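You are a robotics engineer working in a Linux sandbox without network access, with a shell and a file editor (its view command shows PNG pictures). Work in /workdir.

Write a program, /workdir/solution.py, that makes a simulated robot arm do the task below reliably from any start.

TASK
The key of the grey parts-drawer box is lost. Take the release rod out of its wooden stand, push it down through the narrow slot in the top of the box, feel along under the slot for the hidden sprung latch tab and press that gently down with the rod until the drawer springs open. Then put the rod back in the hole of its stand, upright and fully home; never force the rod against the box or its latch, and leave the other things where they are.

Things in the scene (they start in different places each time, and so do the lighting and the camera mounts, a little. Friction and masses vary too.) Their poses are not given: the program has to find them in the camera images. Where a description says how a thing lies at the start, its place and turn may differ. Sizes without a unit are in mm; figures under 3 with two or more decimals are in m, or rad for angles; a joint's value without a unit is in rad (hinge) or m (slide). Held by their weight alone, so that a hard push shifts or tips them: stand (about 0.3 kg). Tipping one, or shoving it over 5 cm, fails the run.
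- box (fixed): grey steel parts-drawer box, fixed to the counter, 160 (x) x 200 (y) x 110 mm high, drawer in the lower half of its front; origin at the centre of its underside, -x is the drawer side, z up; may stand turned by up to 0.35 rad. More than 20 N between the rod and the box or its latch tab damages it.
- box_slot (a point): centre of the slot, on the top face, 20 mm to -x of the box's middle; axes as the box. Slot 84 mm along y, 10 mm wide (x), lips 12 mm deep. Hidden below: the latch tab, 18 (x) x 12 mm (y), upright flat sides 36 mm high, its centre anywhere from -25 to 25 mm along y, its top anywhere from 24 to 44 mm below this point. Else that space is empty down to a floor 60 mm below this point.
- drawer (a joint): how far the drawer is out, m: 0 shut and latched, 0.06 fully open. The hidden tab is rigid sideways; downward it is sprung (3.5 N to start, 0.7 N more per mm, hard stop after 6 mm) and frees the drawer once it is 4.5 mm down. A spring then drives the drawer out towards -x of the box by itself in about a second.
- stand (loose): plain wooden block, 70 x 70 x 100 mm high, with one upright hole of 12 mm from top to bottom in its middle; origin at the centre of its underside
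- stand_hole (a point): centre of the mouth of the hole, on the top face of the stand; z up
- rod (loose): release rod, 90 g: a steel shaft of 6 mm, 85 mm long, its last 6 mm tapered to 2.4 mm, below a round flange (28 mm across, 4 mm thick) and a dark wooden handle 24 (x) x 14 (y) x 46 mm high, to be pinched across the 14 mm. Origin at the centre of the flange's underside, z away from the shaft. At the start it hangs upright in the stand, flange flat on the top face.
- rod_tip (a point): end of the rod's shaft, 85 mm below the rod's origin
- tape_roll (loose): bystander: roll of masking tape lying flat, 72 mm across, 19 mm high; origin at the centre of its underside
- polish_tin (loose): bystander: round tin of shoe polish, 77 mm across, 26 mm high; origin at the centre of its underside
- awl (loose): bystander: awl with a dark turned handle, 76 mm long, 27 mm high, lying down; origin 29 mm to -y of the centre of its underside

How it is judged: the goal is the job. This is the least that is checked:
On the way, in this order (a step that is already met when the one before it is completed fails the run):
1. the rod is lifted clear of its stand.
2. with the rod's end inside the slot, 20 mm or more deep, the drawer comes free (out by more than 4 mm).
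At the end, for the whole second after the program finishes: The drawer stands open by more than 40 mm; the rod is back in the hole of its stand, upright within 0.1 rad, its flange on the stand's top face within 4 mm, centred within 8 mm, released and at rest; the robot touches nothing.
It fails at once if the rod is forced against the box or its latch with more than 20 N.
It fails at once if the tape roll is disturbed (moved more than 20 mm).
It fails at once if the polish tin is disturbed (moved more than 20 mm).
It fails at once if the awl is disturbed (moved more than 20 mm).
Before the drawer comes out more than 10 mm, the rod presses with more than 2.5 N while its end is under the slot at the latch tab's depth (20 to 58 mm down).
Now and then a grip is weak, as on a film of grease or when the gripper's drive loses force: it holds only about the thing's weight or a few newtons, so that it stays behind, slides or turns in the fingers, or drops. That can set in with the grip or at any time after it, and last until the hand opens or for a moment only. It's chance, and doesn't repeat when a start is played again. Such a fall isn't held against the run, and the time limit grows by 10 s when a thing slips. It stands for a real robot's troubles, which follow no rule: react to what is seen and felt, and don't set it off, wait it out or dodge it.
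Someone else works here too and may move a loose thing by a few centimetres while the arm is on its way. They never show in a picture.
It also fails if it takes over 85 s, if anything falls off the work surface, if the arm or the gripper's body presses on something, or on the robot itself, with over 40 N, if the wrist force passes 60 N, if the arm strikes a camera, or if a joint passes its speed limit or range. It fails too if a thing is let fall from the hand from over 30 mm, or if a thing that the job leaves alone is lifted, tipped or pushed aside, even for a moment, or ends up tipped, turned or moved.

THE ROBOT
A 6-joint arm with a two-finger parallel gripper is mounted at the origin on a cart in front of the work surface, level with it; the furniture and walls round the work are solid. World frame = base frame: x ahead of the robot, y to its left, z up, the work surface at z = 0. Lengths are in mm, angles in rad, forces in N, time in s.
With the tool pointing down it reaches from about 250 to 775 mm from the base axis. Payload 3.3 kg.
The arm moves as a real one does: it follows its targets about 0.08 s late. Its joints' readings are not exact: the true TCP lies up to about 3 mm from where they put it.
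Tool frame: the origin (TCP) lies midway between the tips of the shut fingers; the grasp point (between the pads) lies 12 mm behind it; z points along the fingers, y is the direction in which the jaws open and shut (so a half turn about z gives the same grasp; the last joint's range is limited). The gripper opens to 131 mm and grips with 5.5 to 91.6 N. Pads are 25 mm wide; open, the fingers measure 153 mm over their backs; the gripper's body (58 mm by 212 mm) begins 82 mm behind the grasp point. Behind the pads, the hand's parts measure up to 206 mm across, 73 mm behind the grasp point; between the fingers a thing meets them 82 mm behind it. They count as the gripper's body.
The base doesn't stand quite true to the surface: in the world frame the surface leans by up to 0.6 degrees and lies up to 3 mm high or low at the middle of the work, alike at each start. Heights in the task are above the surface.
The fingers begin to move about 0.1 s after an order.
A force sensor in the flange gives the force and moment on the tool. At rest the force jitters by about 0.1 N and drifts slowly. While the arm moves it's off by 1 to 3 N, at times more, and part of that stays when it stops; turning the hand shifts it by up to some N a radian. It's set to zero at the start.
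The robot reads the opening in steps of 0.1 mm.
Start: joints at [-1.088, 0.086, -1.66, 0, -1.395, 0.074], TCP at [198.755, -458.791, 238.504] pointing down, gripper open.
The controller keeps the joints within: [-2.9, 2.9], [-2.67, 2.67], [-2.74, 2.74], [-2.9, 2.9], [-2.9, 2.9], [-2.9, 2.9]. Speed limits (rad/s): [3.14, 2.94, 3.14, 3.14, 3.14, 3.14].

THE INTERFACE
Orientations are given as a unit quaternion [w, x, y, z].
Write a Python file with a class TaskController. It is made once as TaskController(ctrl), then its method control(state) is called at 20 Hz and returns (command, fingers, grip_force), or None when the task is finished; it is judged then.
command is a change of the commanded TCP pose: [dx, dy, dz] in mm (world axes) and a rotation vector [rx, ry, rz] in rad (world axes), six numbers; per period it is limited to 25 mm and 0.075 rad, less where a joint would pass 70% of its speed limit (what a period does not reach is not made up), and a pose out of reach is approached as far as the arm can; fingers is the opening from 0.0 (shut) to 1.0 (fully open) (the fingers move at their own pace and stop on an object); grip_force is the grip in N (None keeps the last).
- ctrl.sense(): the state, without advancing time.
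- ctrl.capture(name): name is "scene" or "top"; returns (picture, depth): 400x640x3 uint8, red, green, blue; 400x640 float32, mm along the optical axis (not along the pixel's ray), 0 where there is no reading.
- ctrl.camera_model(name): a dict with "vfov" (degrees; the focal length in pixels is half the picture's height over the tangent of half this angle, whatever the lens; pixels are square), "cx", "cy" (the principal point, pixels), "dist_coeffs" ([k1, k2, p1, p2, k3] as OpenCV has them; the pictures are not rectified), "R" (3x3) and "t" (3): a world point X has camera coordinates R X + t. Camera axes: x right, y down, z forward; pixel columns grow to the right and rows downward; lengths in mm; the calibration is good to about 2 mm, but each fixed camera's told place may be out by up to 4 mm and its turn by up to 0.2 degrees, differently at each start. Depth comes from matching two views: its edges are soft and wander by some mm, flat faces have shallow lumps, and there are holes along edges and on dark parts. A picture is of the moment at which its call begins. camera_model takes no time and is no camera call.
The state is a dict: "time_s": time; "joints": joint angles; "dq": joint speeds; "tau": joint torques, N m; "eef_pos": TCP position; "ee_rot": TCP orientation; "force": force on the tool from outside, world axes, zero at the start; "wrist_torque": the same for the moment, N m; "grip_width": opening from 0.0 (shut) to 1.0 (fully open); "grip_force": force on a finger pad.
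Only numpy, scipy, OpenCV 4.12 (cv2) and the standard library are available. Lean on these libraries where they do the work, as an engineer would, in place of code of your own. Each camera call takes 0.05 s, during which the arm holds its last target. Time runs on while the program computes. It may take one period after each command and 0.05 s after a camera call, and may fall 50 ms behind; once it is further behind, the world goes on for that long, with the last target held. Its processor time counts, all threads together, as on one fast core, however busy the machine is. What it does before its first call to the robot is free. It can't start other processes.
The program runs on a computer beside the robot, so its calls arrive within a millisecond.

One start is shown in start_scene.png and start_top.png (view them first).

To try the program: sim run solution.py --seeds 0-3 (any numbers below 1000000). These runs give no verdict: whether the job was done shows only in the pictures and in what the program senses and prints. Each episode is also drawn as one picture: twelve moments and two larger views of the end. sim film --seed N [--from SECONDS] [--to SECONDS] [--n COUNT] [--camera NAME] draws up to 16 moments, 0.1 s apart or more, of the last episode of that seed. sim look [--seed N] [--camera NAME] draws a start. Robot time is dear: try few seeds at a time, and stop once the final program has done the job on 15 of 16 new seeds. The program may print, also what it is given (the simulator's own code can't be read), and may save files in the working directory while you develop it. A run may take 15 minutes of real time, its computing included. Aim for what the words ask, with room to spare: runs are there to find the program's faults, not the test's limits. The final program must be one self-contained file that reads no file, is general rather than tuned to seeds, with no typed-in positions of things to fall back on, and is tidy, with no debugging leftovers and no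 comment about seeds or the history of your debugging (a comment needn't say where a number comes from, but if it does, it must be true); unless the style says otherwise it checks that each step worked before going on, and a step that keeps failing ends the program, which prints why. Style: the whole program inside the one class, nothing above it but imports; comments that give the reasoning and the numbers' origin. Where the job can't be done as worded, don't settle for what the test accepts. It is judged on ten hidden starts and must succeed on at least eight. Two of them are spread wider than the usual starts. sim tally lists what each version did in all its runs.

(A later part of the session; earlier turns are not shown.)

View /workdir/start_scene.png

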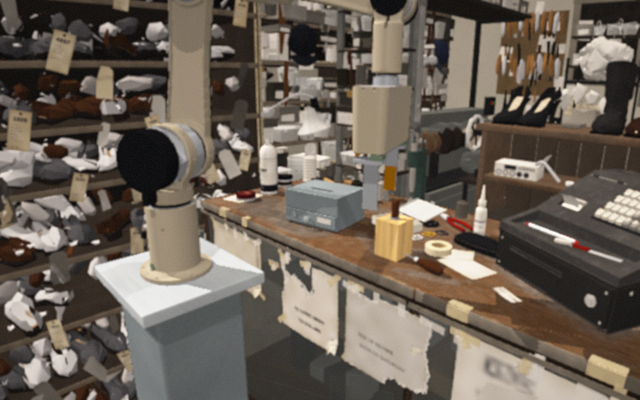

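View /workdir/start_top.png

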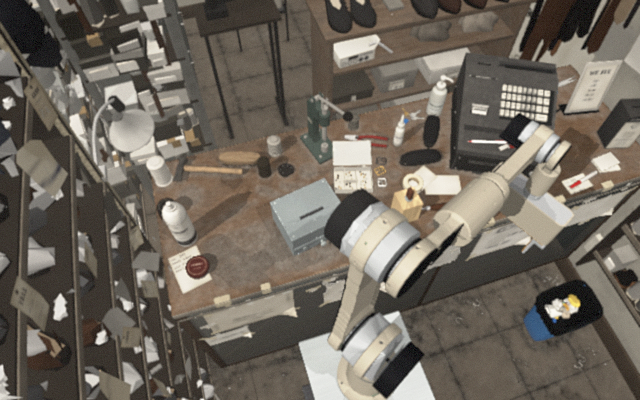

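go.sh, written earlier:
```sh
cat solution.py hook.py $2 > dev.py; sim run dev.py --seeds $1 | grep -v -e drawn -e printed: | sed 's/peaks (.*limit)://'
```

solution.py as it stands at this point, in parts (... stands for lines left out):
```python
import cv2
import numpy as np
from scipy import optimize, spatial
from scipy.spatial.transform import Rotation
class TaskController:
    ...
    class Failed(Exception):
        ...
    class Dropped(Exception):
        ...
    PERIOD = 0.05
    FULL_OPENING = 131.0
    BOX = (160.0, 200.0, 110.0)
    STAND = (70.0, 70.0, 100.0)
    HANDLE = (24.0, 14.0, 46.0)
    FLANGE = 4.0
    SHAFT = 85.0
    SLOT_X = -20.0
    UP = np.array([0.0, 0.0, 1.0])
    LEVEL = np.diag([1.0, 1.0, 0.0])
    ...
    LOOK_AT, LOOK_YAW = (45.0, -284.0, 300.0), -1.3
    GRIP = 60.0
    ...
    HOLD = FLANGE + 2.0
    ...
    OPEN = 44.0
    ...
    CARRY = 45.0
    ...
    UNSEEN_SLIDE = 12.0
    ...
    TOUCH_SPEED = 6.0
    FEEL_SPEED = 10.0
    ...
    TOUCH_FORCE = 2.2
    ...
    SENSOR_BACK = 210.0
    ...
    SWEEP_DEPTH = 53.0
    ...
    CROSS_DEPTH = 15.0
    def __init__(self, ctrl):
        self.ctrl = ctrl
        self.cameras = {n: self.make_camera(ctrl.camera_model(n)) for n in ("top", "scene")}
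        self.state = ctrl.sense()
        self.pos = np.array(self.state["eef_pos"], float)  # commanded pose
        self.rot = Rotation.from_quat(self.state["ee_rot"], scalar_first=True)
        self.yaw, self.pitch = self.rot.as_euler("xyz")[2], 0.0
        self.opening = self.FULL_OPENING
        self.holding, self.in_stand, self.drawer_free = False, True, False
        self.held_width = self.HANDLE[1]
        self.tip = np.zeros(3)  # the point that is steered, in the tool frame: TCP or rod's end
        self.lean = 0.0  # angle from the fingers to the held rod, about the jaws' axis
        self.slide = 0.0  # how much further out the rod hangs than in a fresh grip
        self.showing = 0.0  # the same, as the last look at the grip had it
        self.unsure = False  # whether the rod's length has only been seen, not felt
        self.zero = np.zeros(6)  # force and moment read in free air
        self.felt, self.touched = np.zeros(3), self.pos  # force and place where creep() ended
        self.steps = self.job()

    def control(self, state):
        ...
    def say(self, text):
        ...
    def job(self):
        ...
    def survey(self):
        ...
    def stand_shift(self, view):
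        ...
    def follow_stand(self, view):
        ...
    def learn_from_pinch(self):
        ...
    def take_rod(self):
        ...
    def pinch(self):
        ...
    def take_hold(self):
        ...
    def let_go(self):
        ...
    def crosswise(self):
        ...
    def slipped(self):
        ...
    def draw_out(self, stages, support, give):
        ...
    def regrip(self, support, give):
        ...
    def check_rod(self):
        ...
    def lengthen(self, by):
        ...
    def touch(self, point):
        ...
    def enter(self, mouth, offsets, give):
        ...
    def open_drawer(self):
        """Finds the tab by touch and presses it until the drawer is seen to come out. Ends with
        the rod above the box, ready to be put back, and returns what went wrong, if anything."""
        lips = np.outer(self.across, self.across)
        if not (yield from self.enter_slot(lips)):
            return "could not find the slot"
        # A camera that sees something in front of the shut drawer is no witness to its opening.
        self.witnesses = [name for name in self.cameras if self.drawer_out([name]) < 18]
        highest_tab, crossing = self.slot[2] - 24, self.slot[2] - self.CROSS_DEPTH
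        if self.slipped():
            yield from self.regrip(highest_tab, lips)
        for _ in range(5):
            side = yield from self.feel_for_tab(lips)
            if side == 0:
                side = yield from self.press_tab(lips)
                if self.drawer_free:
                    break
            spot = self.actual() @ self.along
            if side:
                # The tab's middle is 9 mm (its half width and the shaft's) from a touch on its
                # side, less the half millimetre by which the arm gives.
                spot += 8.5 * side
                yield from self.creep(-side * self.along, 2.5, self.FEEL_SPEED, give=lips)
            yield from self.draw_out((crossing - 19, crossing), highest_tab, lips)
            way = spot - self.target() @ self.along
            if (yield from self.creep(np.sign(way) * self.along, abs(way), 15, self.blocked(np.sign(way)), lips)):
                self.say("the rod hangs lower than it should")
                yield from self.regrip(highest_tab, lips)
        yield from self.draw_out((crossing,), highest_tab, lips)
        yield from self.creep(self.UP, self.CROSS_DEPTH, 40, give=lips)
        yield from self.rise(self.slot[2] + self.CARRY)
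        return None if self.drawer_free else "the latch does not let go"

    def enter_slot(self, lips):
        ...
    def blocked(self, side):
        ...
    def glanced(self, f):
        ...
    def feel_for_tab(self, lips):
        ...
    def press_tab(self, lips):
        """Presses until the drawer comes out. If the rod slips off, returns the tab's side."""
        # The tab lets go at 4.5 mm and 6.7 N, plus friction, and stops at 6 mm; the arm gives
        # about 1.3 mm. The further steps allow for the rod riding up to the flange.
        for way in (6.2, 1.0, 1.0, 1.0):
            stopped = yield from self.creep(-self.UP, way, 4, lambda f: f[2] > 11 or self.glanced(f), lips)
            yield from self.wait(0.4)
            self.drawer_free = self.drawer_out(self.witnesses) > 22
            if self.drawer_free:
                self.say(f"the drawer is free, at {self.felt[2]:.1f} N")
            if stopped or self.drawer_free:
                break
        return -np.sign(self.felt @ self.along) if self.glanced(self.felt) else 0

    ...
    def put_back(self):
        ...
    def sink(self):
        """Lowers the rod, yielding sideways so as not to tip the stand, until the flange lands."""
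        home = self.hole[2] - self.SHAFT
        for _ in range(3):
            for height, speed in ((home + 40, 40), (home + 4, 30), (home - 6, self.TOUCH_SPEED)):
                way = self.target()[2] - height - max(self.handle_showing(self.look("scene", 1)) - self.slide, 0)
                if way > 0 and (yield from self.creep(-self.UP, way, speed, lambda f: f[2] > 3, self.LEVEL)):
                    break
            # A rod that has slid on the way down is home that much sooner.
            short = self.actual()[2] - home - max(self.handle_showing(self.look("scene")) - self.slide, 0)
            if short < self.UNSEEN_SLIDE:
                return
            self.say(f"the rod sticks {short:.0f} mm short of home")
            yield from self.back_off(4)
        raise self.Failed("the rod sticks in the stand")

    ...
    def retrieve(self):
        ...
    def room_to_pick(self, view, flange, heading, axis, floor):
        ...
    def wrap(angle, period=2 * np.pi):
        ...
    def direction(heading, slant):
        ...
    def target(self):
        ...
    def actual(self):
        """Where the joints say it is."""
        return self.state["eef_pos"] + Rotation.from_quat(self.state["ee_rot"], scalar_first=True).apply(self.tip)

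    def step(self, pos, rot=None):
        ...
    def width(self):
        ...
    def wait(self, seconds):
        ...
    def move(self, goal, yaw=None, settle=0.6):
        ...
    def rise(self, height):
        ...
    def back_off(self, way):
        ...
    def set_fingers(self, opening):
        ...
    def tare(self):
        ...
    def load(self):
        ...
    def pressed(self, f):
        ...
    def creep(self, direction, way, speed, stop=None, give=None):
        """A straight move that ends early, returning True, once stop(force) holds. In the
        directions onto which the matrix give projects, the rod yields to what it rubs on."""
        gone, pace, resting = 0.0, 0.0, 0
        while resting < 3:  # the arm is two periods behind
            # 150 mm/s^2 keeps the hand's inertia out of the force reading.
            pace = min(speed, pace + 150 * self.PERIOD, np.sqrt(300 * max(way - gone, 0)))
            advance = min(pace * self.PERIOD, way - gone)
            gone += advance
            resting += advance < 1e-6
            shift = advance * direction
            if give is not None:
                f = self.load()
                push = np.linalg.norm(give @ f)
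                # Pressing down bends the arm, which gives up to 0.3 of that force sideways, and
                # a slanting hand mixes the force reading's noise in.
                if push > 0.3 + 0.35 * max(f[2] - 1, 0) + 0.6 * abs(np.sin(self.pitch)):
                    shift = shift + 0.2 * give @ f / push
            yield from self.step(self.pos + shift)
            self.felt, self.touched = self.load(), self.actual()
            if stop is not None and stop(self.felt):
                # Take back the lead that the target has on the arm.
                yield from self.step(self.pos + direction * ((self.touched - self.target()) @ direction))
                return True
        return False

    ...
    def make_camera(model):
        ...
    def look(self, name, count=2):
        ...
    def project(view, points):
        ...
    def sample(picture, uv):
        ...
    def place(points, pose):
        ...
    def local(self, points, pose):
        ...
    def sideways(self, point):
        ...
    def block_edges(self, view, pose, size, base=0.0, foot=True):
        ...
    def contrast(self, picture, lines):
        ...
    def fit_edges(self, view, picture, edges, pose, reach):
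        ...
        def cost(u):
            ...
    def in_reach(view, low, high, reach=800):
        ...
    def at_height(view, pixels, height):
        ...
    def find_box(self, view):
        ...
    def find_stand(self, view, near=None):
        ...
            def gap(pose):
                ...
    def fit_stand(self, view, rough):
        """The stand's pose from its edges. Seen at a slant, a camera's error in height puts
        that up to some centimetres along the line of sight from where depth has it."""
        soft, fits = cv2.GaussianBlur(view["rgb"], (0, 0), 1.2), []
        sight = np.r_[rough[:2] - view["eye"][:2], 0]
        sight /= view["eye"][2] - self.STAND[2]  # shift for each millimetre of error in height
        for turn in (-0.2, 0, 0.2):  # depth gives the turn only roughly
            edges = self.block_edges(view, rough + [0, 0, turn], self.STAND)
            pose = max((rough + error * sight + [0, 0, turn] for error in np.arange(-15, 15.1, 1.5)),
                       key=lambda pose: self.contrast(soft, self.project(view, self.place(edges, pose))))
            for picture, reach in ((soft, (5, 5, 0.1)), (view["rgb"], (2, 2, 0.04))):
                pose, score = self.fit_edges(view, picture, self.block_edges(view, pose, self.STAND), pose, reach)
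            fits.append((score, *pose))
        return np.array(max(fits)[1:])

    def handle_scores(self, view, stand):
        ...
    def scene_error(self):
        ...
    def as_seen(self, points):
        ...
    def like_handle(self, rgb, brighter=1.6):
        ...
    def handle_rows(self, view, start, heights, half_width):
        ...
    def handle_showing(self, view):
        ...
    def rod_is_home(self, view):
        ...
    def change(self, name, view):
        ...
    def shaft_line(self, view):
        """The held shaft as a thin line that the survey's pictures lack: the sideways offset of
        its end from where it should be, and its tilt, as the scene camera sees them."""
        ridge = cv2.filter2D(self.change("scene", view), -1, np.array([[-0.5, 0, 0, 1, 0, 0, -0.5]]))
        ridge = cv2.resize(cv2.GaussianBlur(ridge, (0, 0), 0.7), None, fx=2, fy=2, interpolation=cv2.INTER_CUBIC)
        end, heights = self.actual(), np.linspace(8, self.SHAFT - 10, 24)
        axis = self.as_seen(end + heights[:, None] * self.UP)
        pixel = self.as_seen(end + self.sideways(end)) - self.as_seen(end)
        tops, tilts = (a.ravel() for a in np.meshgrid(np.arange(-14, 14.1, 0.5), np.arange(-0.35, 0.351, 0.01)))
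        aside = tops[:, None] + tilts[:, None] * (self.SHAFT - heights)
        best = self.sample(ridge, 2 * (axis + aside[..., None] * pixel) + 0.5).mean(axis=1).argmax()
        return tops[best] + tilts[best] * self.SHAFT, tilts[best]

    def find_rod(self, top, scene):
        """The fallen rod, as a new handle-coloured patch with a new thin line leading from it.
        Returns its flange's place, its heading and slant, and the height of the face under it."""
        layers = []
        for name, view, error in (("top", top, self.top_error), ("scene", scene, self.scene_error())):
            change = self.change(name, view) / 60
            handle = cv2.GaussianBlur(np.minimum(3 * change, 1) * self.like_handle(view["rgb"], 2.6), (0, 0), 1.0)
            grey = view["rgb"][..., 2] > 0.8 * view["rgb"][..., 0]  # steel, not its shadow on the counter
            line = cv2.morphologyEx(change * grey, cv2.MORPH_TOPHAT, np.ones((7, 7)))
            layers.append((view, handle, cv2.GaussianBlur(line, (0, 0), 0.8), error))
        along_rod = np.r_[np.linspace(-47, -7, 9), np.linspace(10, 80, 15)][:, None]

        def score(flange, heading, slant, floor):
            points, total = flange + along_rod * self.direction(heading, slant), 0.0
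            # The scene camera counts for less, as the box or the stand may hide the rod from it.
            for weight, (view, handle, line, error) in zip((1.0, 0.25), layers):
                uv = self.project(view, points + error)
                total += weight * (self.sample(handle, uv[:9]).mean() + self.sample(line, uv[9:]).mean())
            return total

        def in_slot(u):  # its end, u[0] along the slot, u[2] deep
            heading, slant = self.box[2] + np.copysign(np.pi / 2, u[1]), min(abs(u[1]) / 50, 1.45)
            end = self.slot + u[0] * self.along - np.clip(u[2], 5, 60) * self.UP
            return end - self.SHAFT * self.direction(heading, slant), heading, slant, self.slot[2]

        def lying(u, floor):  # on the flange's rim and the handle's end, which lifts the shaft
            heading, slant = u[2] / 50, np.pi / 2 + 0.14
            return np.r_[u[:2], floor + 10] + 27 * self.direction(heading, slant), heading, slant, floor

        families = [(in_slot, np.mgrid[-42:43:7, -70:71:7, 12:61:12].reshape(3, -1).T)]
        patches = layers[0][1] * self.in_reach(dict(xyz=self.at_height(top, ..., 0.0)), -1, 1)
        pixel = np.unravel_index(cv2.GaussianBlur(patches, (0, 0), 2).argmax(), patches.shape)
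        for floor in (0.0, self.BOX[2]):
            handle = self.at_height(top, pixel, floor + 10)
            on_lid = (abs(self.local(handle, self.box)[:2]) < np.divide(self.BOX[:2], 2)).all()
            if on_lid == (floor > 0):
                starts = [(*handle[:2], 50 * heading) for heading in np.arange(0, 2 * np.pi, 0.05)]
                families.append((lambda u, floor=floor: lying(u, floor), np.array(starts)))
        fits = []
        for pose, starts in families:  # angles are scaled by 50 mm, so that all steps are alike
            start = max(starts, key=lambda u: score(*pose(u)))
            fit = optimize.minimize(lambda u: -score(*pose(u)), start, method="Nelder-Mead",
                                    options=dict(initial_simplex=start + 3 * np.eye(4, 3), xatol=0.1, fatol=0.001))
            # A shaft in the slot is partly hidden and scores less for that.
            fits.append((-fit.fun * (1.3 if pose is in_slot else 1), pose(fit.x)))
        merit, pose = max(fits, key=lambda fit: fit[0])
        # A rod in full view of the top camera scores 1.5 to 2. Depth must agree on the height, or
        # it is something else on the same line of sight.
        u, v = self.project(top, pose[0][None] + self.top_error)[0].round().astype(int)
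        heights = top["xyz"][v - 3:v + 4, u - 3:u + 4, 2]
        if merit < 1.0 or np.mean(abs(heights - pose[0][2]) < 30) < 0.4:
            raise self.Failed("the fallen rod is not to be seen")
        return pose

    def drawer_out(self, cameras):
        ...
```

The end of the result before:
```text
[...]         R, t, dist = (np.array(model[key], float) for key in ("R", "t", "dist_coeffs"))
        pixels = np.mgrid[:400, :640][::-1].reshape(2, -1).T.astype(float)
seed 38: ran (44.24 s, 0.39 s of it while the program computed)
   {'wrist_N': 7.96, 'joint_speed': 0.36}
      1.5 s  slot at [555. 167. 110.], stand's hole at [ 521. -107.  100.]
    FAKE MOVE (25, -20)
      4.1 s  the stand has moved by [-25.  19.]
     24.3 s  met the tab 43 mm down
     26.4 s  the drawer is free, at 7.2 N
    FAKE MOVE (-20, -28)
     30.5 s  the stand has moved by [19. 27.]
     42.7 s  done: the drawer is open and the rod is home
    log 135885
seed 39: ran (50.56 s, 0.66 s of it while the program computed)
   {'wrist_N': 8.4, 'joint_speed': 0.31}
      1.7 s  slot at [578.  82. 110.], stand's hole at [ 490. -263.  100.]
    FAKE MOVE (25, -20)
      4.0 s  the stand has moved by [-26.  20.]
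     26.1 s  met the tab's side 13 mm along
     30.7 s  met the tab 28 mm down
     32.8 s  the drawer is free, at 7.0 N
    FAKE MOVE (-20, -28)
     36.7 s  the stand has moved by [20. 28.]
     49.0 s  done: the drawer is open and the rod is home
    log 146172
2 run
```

```bash
cd /workdir; python3 - <<'E'
s=open('solution.py').read()
def R(a,b):
    global s
    assert s.count(a)==1,(a,s.count(a))
    s=s.replace(a,b)
R("        gone, pace, resting = 0.0, 0.0, 0\n","        if way <= 0:\n            return False\n        gone, pace, resting = 0.0, 0.0, 0\n")
R("""                if self.drawer_free:
                    break
            spot""","""                if self.drawer_free:
                    break
                if side == 0:  # either the rod has ridden up, or it had slid and this is the floor
                    self.say("pressing has not freed the drawer")
                    yield from self.regrip(highest_tab, lips)
                    continue
            spot""")
R("""            if (yield from self.creep(np.sign(way) * self.along, abs(way), 15, self.blocked(np.sign(way)), lips)):
""","""            side = np.sign(way)
            if (yield from self.creep(side * self.along, abs(way), 15, self.blocked(side), lips)):
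""")
R("""        home = self.hole[2] - self.SHAFT
        for _ in range(3):
""","""        def height():  # of the flange over the stand, allowing for a slide on the way down
            slid = max(self.handle_showing(self.look("scene", 1)) - self.slide, 0)
            return self.target()[2] + self.SHAFT - self.hole[2] - slid

        for _ in range(3):
""")
i=s.index("            for height, speed in ((home + 40");j=s.index("            if short < self.UNSEEN")
s=s[:i]+"""            for goal, speed in ((40, 40), (4, 30), (-6, self.TOUCH_SPEED)):
                if (yield from self.creep(-self.UP, height() - goal, speed, lambda f: f[2] > 3, self.LEVEL)):
                    break
            short = height()
"""+s[j:]
R("""        return self.state["eef_pos"] + Rotation.from_quat(self.state["ee_rot"], scalar_first=True).apply(self.tip)
""","""        rot = Rotation.from_quat(self.state["ee_rot"], scalar_first=True)
        return self.state["eef_pos"] + rot.apply(self.tip)
""")
R("""                pose, score = self.fit_edges(view, picture, self.block_edges(view, pose, self.STAND), pose, reach)
""","""                edges = self.block_edges(view, pose, self.STAND)
                pose, score = self.fit_edges(view, picture, edges, pose, reach)
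""")
R("""        ridge = cv2.resize(cv2.GaussianBlur(ridge, (0, 0), 0.7), None""","""        ridge = cv2.GaussianBlur(ridge, (0, 0), 0.7)
        ridge = cv2.resize(ridge, None""")
R("""            handle = cv2.GaussianBlur(np.minimum(3 * change, 1) * self.like_handle(view["rgb"], 2.6), (0, 0), 1.0)
""","""            handle = np.minimum(3 * change, 1) * self.like_handle(view["rgb"], 2.6)  # its top is lit
""")
R("layers.append((view, handle, cv2","layers.append((view, cv2.GaussianBlur(handle, (0, 0), 1.0), cv2")
R("""            fit = optimize.minimize(lambda u: -score(*pose(u)), start, method="Nelder-Mead",
                                    options=dict(initial_simplex=start + 3 * np.eye(4, 3), xatol=0.1, fatol=0.001))
""","""            options = dict(initial_simplex=start + 3 * np.eye(4, 3), xatol=0.1, fatol=0.001)
            fit = optimize.minimize(lambda u: -score(*pose(u)), start, method="Nelder-Mead", options=options)
""")
open('solution.py','w').write(s)
E
rm data/r*; (cat inj.py; echo "MODES={154318:('slotup',25),140039:('slotin',4),159408:('sink',8)}") > i1.py; sh go.sh 10,9,7 i1.py
```

```text
seed 10: stopped at 85.00 s: out of time (85.0 s, 1.51 s of it while the program computed)
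   {'wrist_N': 11.9, 'joint_speed': 0.61}
      1.4 s  slot at [495.  14. 110.], stand's hole at [ 422. -225.  100.]
     26.7 s  met the tab's side 7 mm along
    INJECT ('slotup', 25) 28.475
     28.8 s  weak grip: the rod has slid 41 mm, the pads press with 0 N
     30.0 s  the rod has left the fingers
     33.5 s  the rod is at [490.  -4. 122.], 1.3 rad from upright
     46.4 s  the rod has slid 0 mm
     48.2 s  the rod has turned 0.08 rad, its end is 5 mm aside
     58.6 s  met the tab's side 16 mm along
     60.9 s  the rod hangs lower than it should
     71.9 s  the rod has left the fingers
     75.8 s  the rod is at [503.  36. 144.], 0.1 rad from upright
    log 154318
seed 9: stopped at 85.00 s: out of time (85.0 s, 0.8 s of it while the program computed)
   {'wrist_N': 9.83, 'joint_speed': 0.66}
      1.4 s  slot at [544. 105. 110.], stand's hole at [ 490. -130.  100.]
    INJECT ('slotin', 4) 22.675
     23.3 s  the rod has left the fingers
     26.9 s  the rod is at [549.  82. 123.], 1.3 rad from upright
     40.8 s  the rod has turned 0.01 rad, its end is 2 mm aside
     60.3 s  pinched 21.6 mm, not the handle's narrow way
     61.9 s  pinched 24.9 mm, not the handle's narrow way
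     79.8 s  met the tab's side 15 mm along
     84.2 s  met the tab 26 mm down
    log 140039
seed 7: ran (48.38 s, 0.48 s of it while the program computed)
   {'wrist_N': 9.98, 'joint_speed': 0.35}
      1.4 s  slot at [559. 111. 110.], stand's hole at [ 452. -227.  100.]
     26.7 s  met the tab's side -6 mm along
     31.2 s  met the tab 27 mm down
     33.3 s  the drawer is free, at 7.2 N
    INJECT ('sink', 8) 44.4333
     46.8 s  done: the drawer is open and the rod is home
    log 159408
3 run
```

```bash
cd /workdir; sim run solution.py --seeds 1000-1007 | grep -v -e printed: | sed 's/peaks (.*limit)://'
```

```text
seed 1000: ran (52.09 s, 0.34 s of it while the program computed)
   {'wrist_N': 10.18, 'joint_speed': 0.64}
      1.4 s  slot at [536. 203. 110.], stand's hole at [ 456. -100.  100.]
     26.7 s  met the tab's side 6 mm along
     32.5 s  met the tab 40 mm down
     34.6 s  the drawer is free, at 7.2 N
     50.6 s  done: the drawer is open and the rod is home
seed 1001: ran (52.36 s, 0.36 s of it while the program computed)
   {'wrist_N': 8.01, 'joint_speed': 0.31}
      1.4 s  slot at [528.   4. 110.], stand's hole at [ 470. -273.  100.]
     27.0 s  met the tab's side -11 mm along
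     32.8 s  met the tab 40 mm down
     34.9 s  the drawer is free, at 6.9 N
     50.9 s  done: the drawer is open and the rod is home
seed 1002: ran (51.51 s, 0.46 s of it while the program computed)
   {'wrist_N': 8.19, 'joint_speed': 0.44}
      1.4 s  slot at [597. 195. 110.], stand's hole at [ 519. -136.  100.]
     27.0 s  met the tab's side -3 mm along
     32.1 s  met the tab 33 mm down
     34.2 s  the drawer is free, at 6.9 N
     50.0 s  done: the drawer is open and the rod is home
seed 1003: ran (52.52 s, 0.37 s of it while the program computed)
   {'wrist_N': 8.98, 'joint_speed': 0.54}
      1.4 s  slot at [498.  80. 110.], stand's hole at [ 443. -184.  100.]
     25.9 s  met the tab's side 18 mm along
     30.7 s  met the tab 30 mm down
     34.6 s  the drawer is free, at 7.2 N
     51.0 s  done: the drawer is open and the rod is home
seed 1004: ran (51.65 s, 0.3 s of it while the program computed)
   {'wrist_N': 9.86, 'joint_speed': 0.46}
      1.4 s  slot at [522.  79. 110.], stand's hole at [ 462. -174.  100.]
     10.1 s  pinched 23.2 mm, not the handle's narrow way
     28.1 s  met the tab's side 17 mm along
     32.6 s  met the tab 27 mm down
     34.8 s  the drawer is free, at 7.4 N
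     50.1 s  done: the drawer is open and the rod is home
seed 1005: ran (48.88 s, 0.17 s of it while the program computed)
   {'wrist_N': 9.32, 'joint_speed': 0.37}
      1.4 s  slot at [492. 168. 110.], stand's hole at [ 431. -200.  100.]
     10.4 s  the rod has left the fingers
     20.2 s  the pinch has nudged the stand by 3 mm
     29.4 s  met the tab 25 mm down
     31.5 s  the drawer is free, at 7.4 N
     47.4 s  done: the drawer is open and the rod is home
seed 1006: ran (49.95 s, 0.35 s of it while the program computed)
   {'wrist_N': 9.64, 'joint_speed': 0.37}
      1.4 s  slot at [464. 125. 110.], stand's hole at [ 407. -217.  100.]
     24.9 s  met the tab's side 18 mm along
     30.4 s  met the tab 38 mm down
     32.5 s  the drawer is free, at 6.7 N
     48.5 s  done: the drawer is open and the rod is home
seed 1007: ran (49.13 s, 0.23 s of it while the program computed)
   {'wrist_N': 9.02, 'joint_speed': 0.32}
      1.3 s  slot at [450. 123. 110.], stand's hole at [ 411. -268.  100.]
     25.3 s  met the tab's side 12 mm along
     29.7 s  met the tab 26 mm down
     31.8 s  the drawer is free, at 7.2 N
     47.6 s  done: the drawer is open and the rod is home
seed 1000 drawn, picture: /workdir/pics/film_86_1000.png
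seed 1001 drawn, picture: /workdir/pics/film_86_1001.png
seed 1002 drawn, picture: /workdir/pics/film_86_1002.png
seed 1003 drawn, picture: /workdir/pics/film_86_1003.png
seed 1004 drawn, picture: /workdir/pics/film_86_1004.png
seed 1005 drawn, picture: /workdir/pics/film_86_1005.png
seed 1006 drawn, picture: /workdir/pics/film_86_1006.png
seed 1007 drawn, picture: /workdir/pics/film_86_1007.png
8 run
```

```bash
cd /workdir; sim run solution.py --seeds 1008-1015 | grep -v -e printed: -e drawn | sed 's/peaks (.*limit)://'; sim tally | tail -8; python3 - <<'E'
import glob,cv2,numpy as np
T=[]
for k in range(1000,1016):
    im=cv2.imread(glob.glob(f'pics/film_*_{k}.png')[-1])[675:]
    t=np.hstack([im[170:310,170:330],im[160:300,810:1020]]);t=(255*(t/255)**.7).astype(np.uint8)
    t=cv2.resize(t,None,fx=1.35,fy=1.35,interpolation=cv2.INTER_CUBIC);cv2.putText(t,str(k),(3,14),0,.5,(0,255,0));T.append(t)
cv2.imwrite('z.png',np.vstack([np.hstack(T[i:i+4]) for i in range(0,16,4)]))
E
```

View /workdir/z.png

```text
seed 1008: ran (46.46 s, 1.01 s of it while the program computed)
   {'wrist_N': 8.24, 'joint_speed': 0.4}
      1.9 s  slot at [460.  38. 110.], stand's hole at [ 411. -357.  100.]
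     27.0 s  met the tab 27 mm down
     29.1 s  the drawer is free, at 7.1 N
     45.0 s  done: the drawer is open and the rod is home
seed 1009: ran (42.48 s, 1.02 s of it while the program computed)
   {'wrist_N': 8.59, 'joint_speed': 0.41}
      1.9 s  slot at [479. 172. 110.], stand's hole at [ 451. -118.  100.]
     23.1 s  met the tab 32 mm down
     25.2 s  the drawer is free, at 7.5 N
     41.0 s  done: the drawer is open and the rod is home
seed 1010: ran (52.58 s, 1.28 s of it while the program computed)
   {'wrist_N': 12.53, 'joint_speed': 0.44}
      2.0 s  slot at [509. 158. 110.], stand's hole at [ 465. -144.  100.]
     11.8 s  weak grip: the rod has slid 0 mm, the pads press with 11 N
     16.8 s  gripped afresh
     33.5 s  met the tab 29 mm down
     35.6 s  the drawer is free, at 6.8 N
     51.1 s  done: the drawer is open and the rod is home
seed 1011: ran (60.28 s, 1.08 s of it while the program computed)
   {'wrist_N': 9.87, 'joint_speed': 0.45}
      2.0 s  slot at [502.  67. 110.], stand's hole at [ 447. -208.  100.]
     16.1 s  the rod has turned -0.05 rad, its end is -7 mm aside
     21.8 s  the rod's end is on the rim
     32.1 s  met the tab's side -16 mm along
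     37.5 s  met the tab 36 mm down
     39.6 s  the drawer is free, at 7.1 N
     48.8 s  the rod's end is on the rim
     50.4 s  the rod's end is on the rim
     58.8 s  done: the drawer is open and the rod is home
seed 1012: ran (50.79 s, 0.34 s of it while the program computed)
   {'wrist_N': 8.77, 'joint_speed': 0.35}
      1.4 s  slot at [544. 196. 110.], stand's hole at [ 500. -186.  100.]
     26.4 s  met the tab's side 7 mm along
     31.2 s  met the tab 31 mm down
     33.3 s  the drawer is free, at 7.2 N
     49.3 s  done: the drawer is open and the rod is home
seed 1013: ran (50.03 s, 0.18 s of it while the program computed)
   {'wrist_N': 8.11, 'joint_speed': 0.36}
      1.4 s  slot at [564. 103. 110.], stand's hole at [ 487. -142.  100.]
     24.9 s  met the tab's side 19 mm along
     30.6 s  met the tab 39 mm down
     32.7 s  the drawer is free, at 7.4 N
     48.5 s  done: the drawer is open and the rod is home
seed 1014: ran (51.12 s, 0.37 s of it while the program computed)
   {'wrist_N': 8.18, 'joint_speed': 0.3}
      1.4 s  slot at [534.  23. 110.], stand's hole at [ 505. -278.  100.]
     26.0 s  met the tab's side 8 mm along
     31.8 s  met the tab 40 mm down
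     33.9 s  the drawer is free, at 6.8 N
     49.6 s  done: the drawer is open and the rod is home
seed 1015: ran (53.17 s, 0.32 s of it while the program computed)
   {'wrist_N': 10.29, 'joint_speed': 0.44}
      1.4 s  slot at [488.  73. 110.], stand's hole at [ 423. -237.  100.]
     27.7 s  met the tab's side -17 mm along
     33.6 s  met the tab 41 mm down
     35.7 s  the drawer is free, at 7.2 N
     51.7 s  done: the drawer is open and the rod is home
8 run
version 9, dev.py: 4 runs, on seeds 3,8-10; peak wrist force 30 N, highest fall 85 mm, largest shift of a thing to be left alone 0 mm
version 10, dev.py: 4 runs, on seeds 3,9-11; peak wrist force 19 N, highest fall 90 mm, largest shift of a thing to be left alone 0 mm
version 11, dev.py: 8 runs, on seeds 20-27; peak wrist force 9 N, highest fall 0 mm, largest shift of a thing to be left alone 0 mm
version 12, dev.py: 8 runs, on seeds 6,21-22,24,28-31; peak wrist force 10 N, highest fall 0 mm, largest shift of a thing to be left alone 0 mm
version 13, dev.py: 9 runs, on seeds 24,28,31-37; peak wrist force 10 N, highest fall 0 mm, largest shift of a thing to be left alone 0 mm
version 14, dev.py: 2 runs, on seeds 38-39; peak wrist force 8 N, highest fall 0 mm, largest shift of a thing to be left alone 0 mm
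version 15, dev.py: 3 runs, on seeds 7,9-10; peak wrist force 12 N, highest fall 31 mm, largest shift of a thing to be left alone 0 mm
version 16, solution.py as it stands: 16 runs, on seeds 1000-1015; peak wrist force 12 N, highest fall 3 mm, largest shift of a thing to be left alone 0 mm
```

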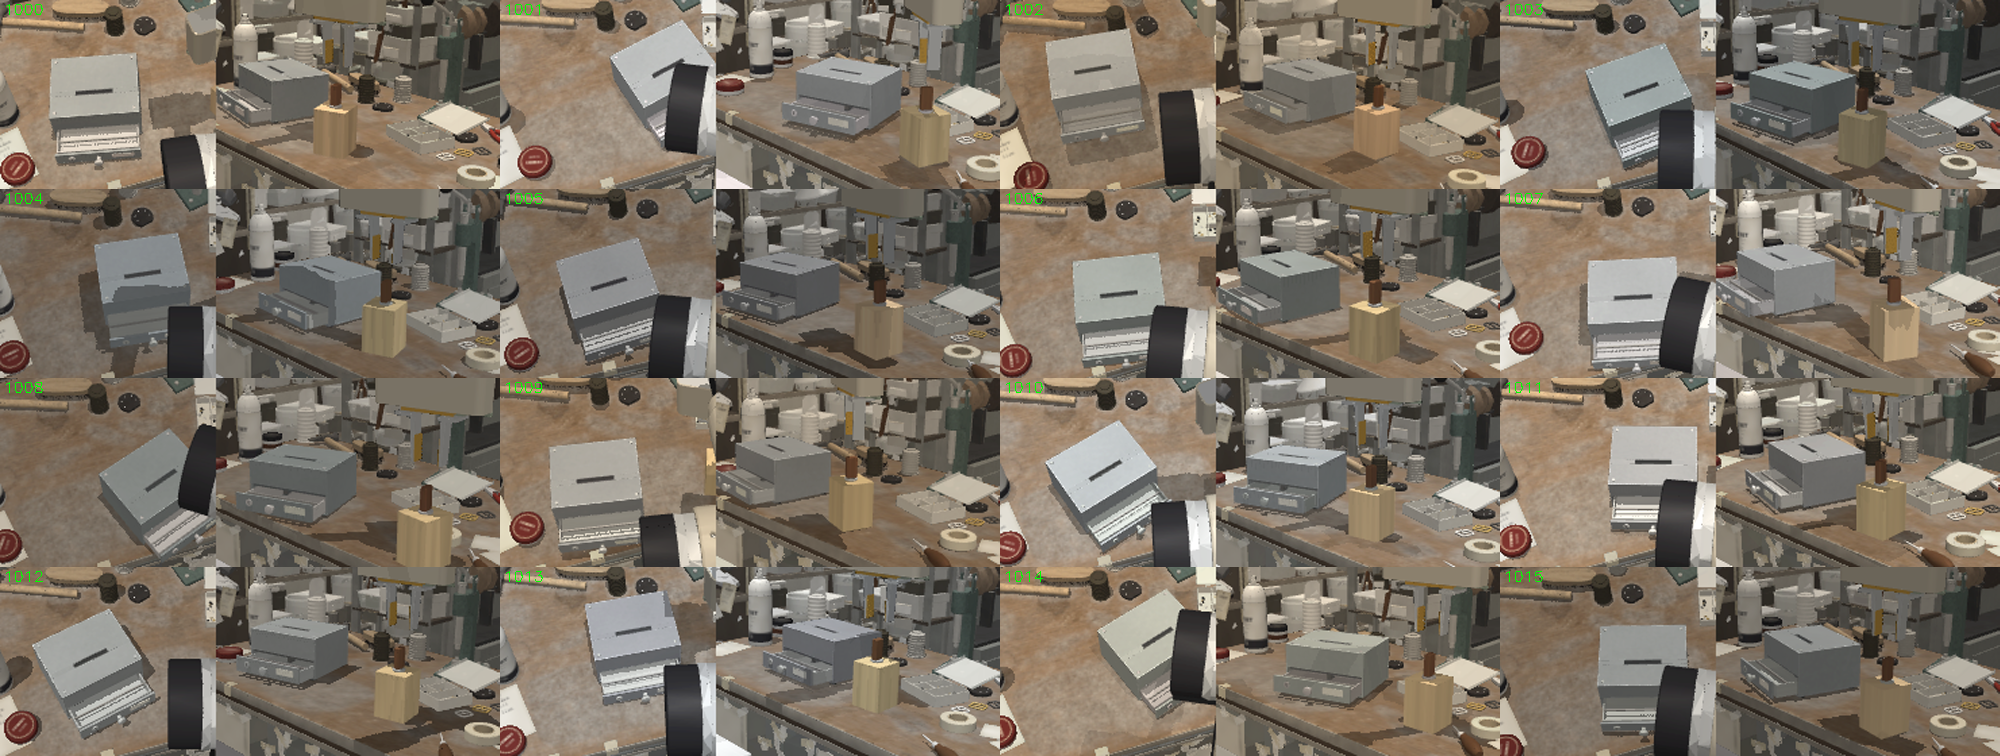

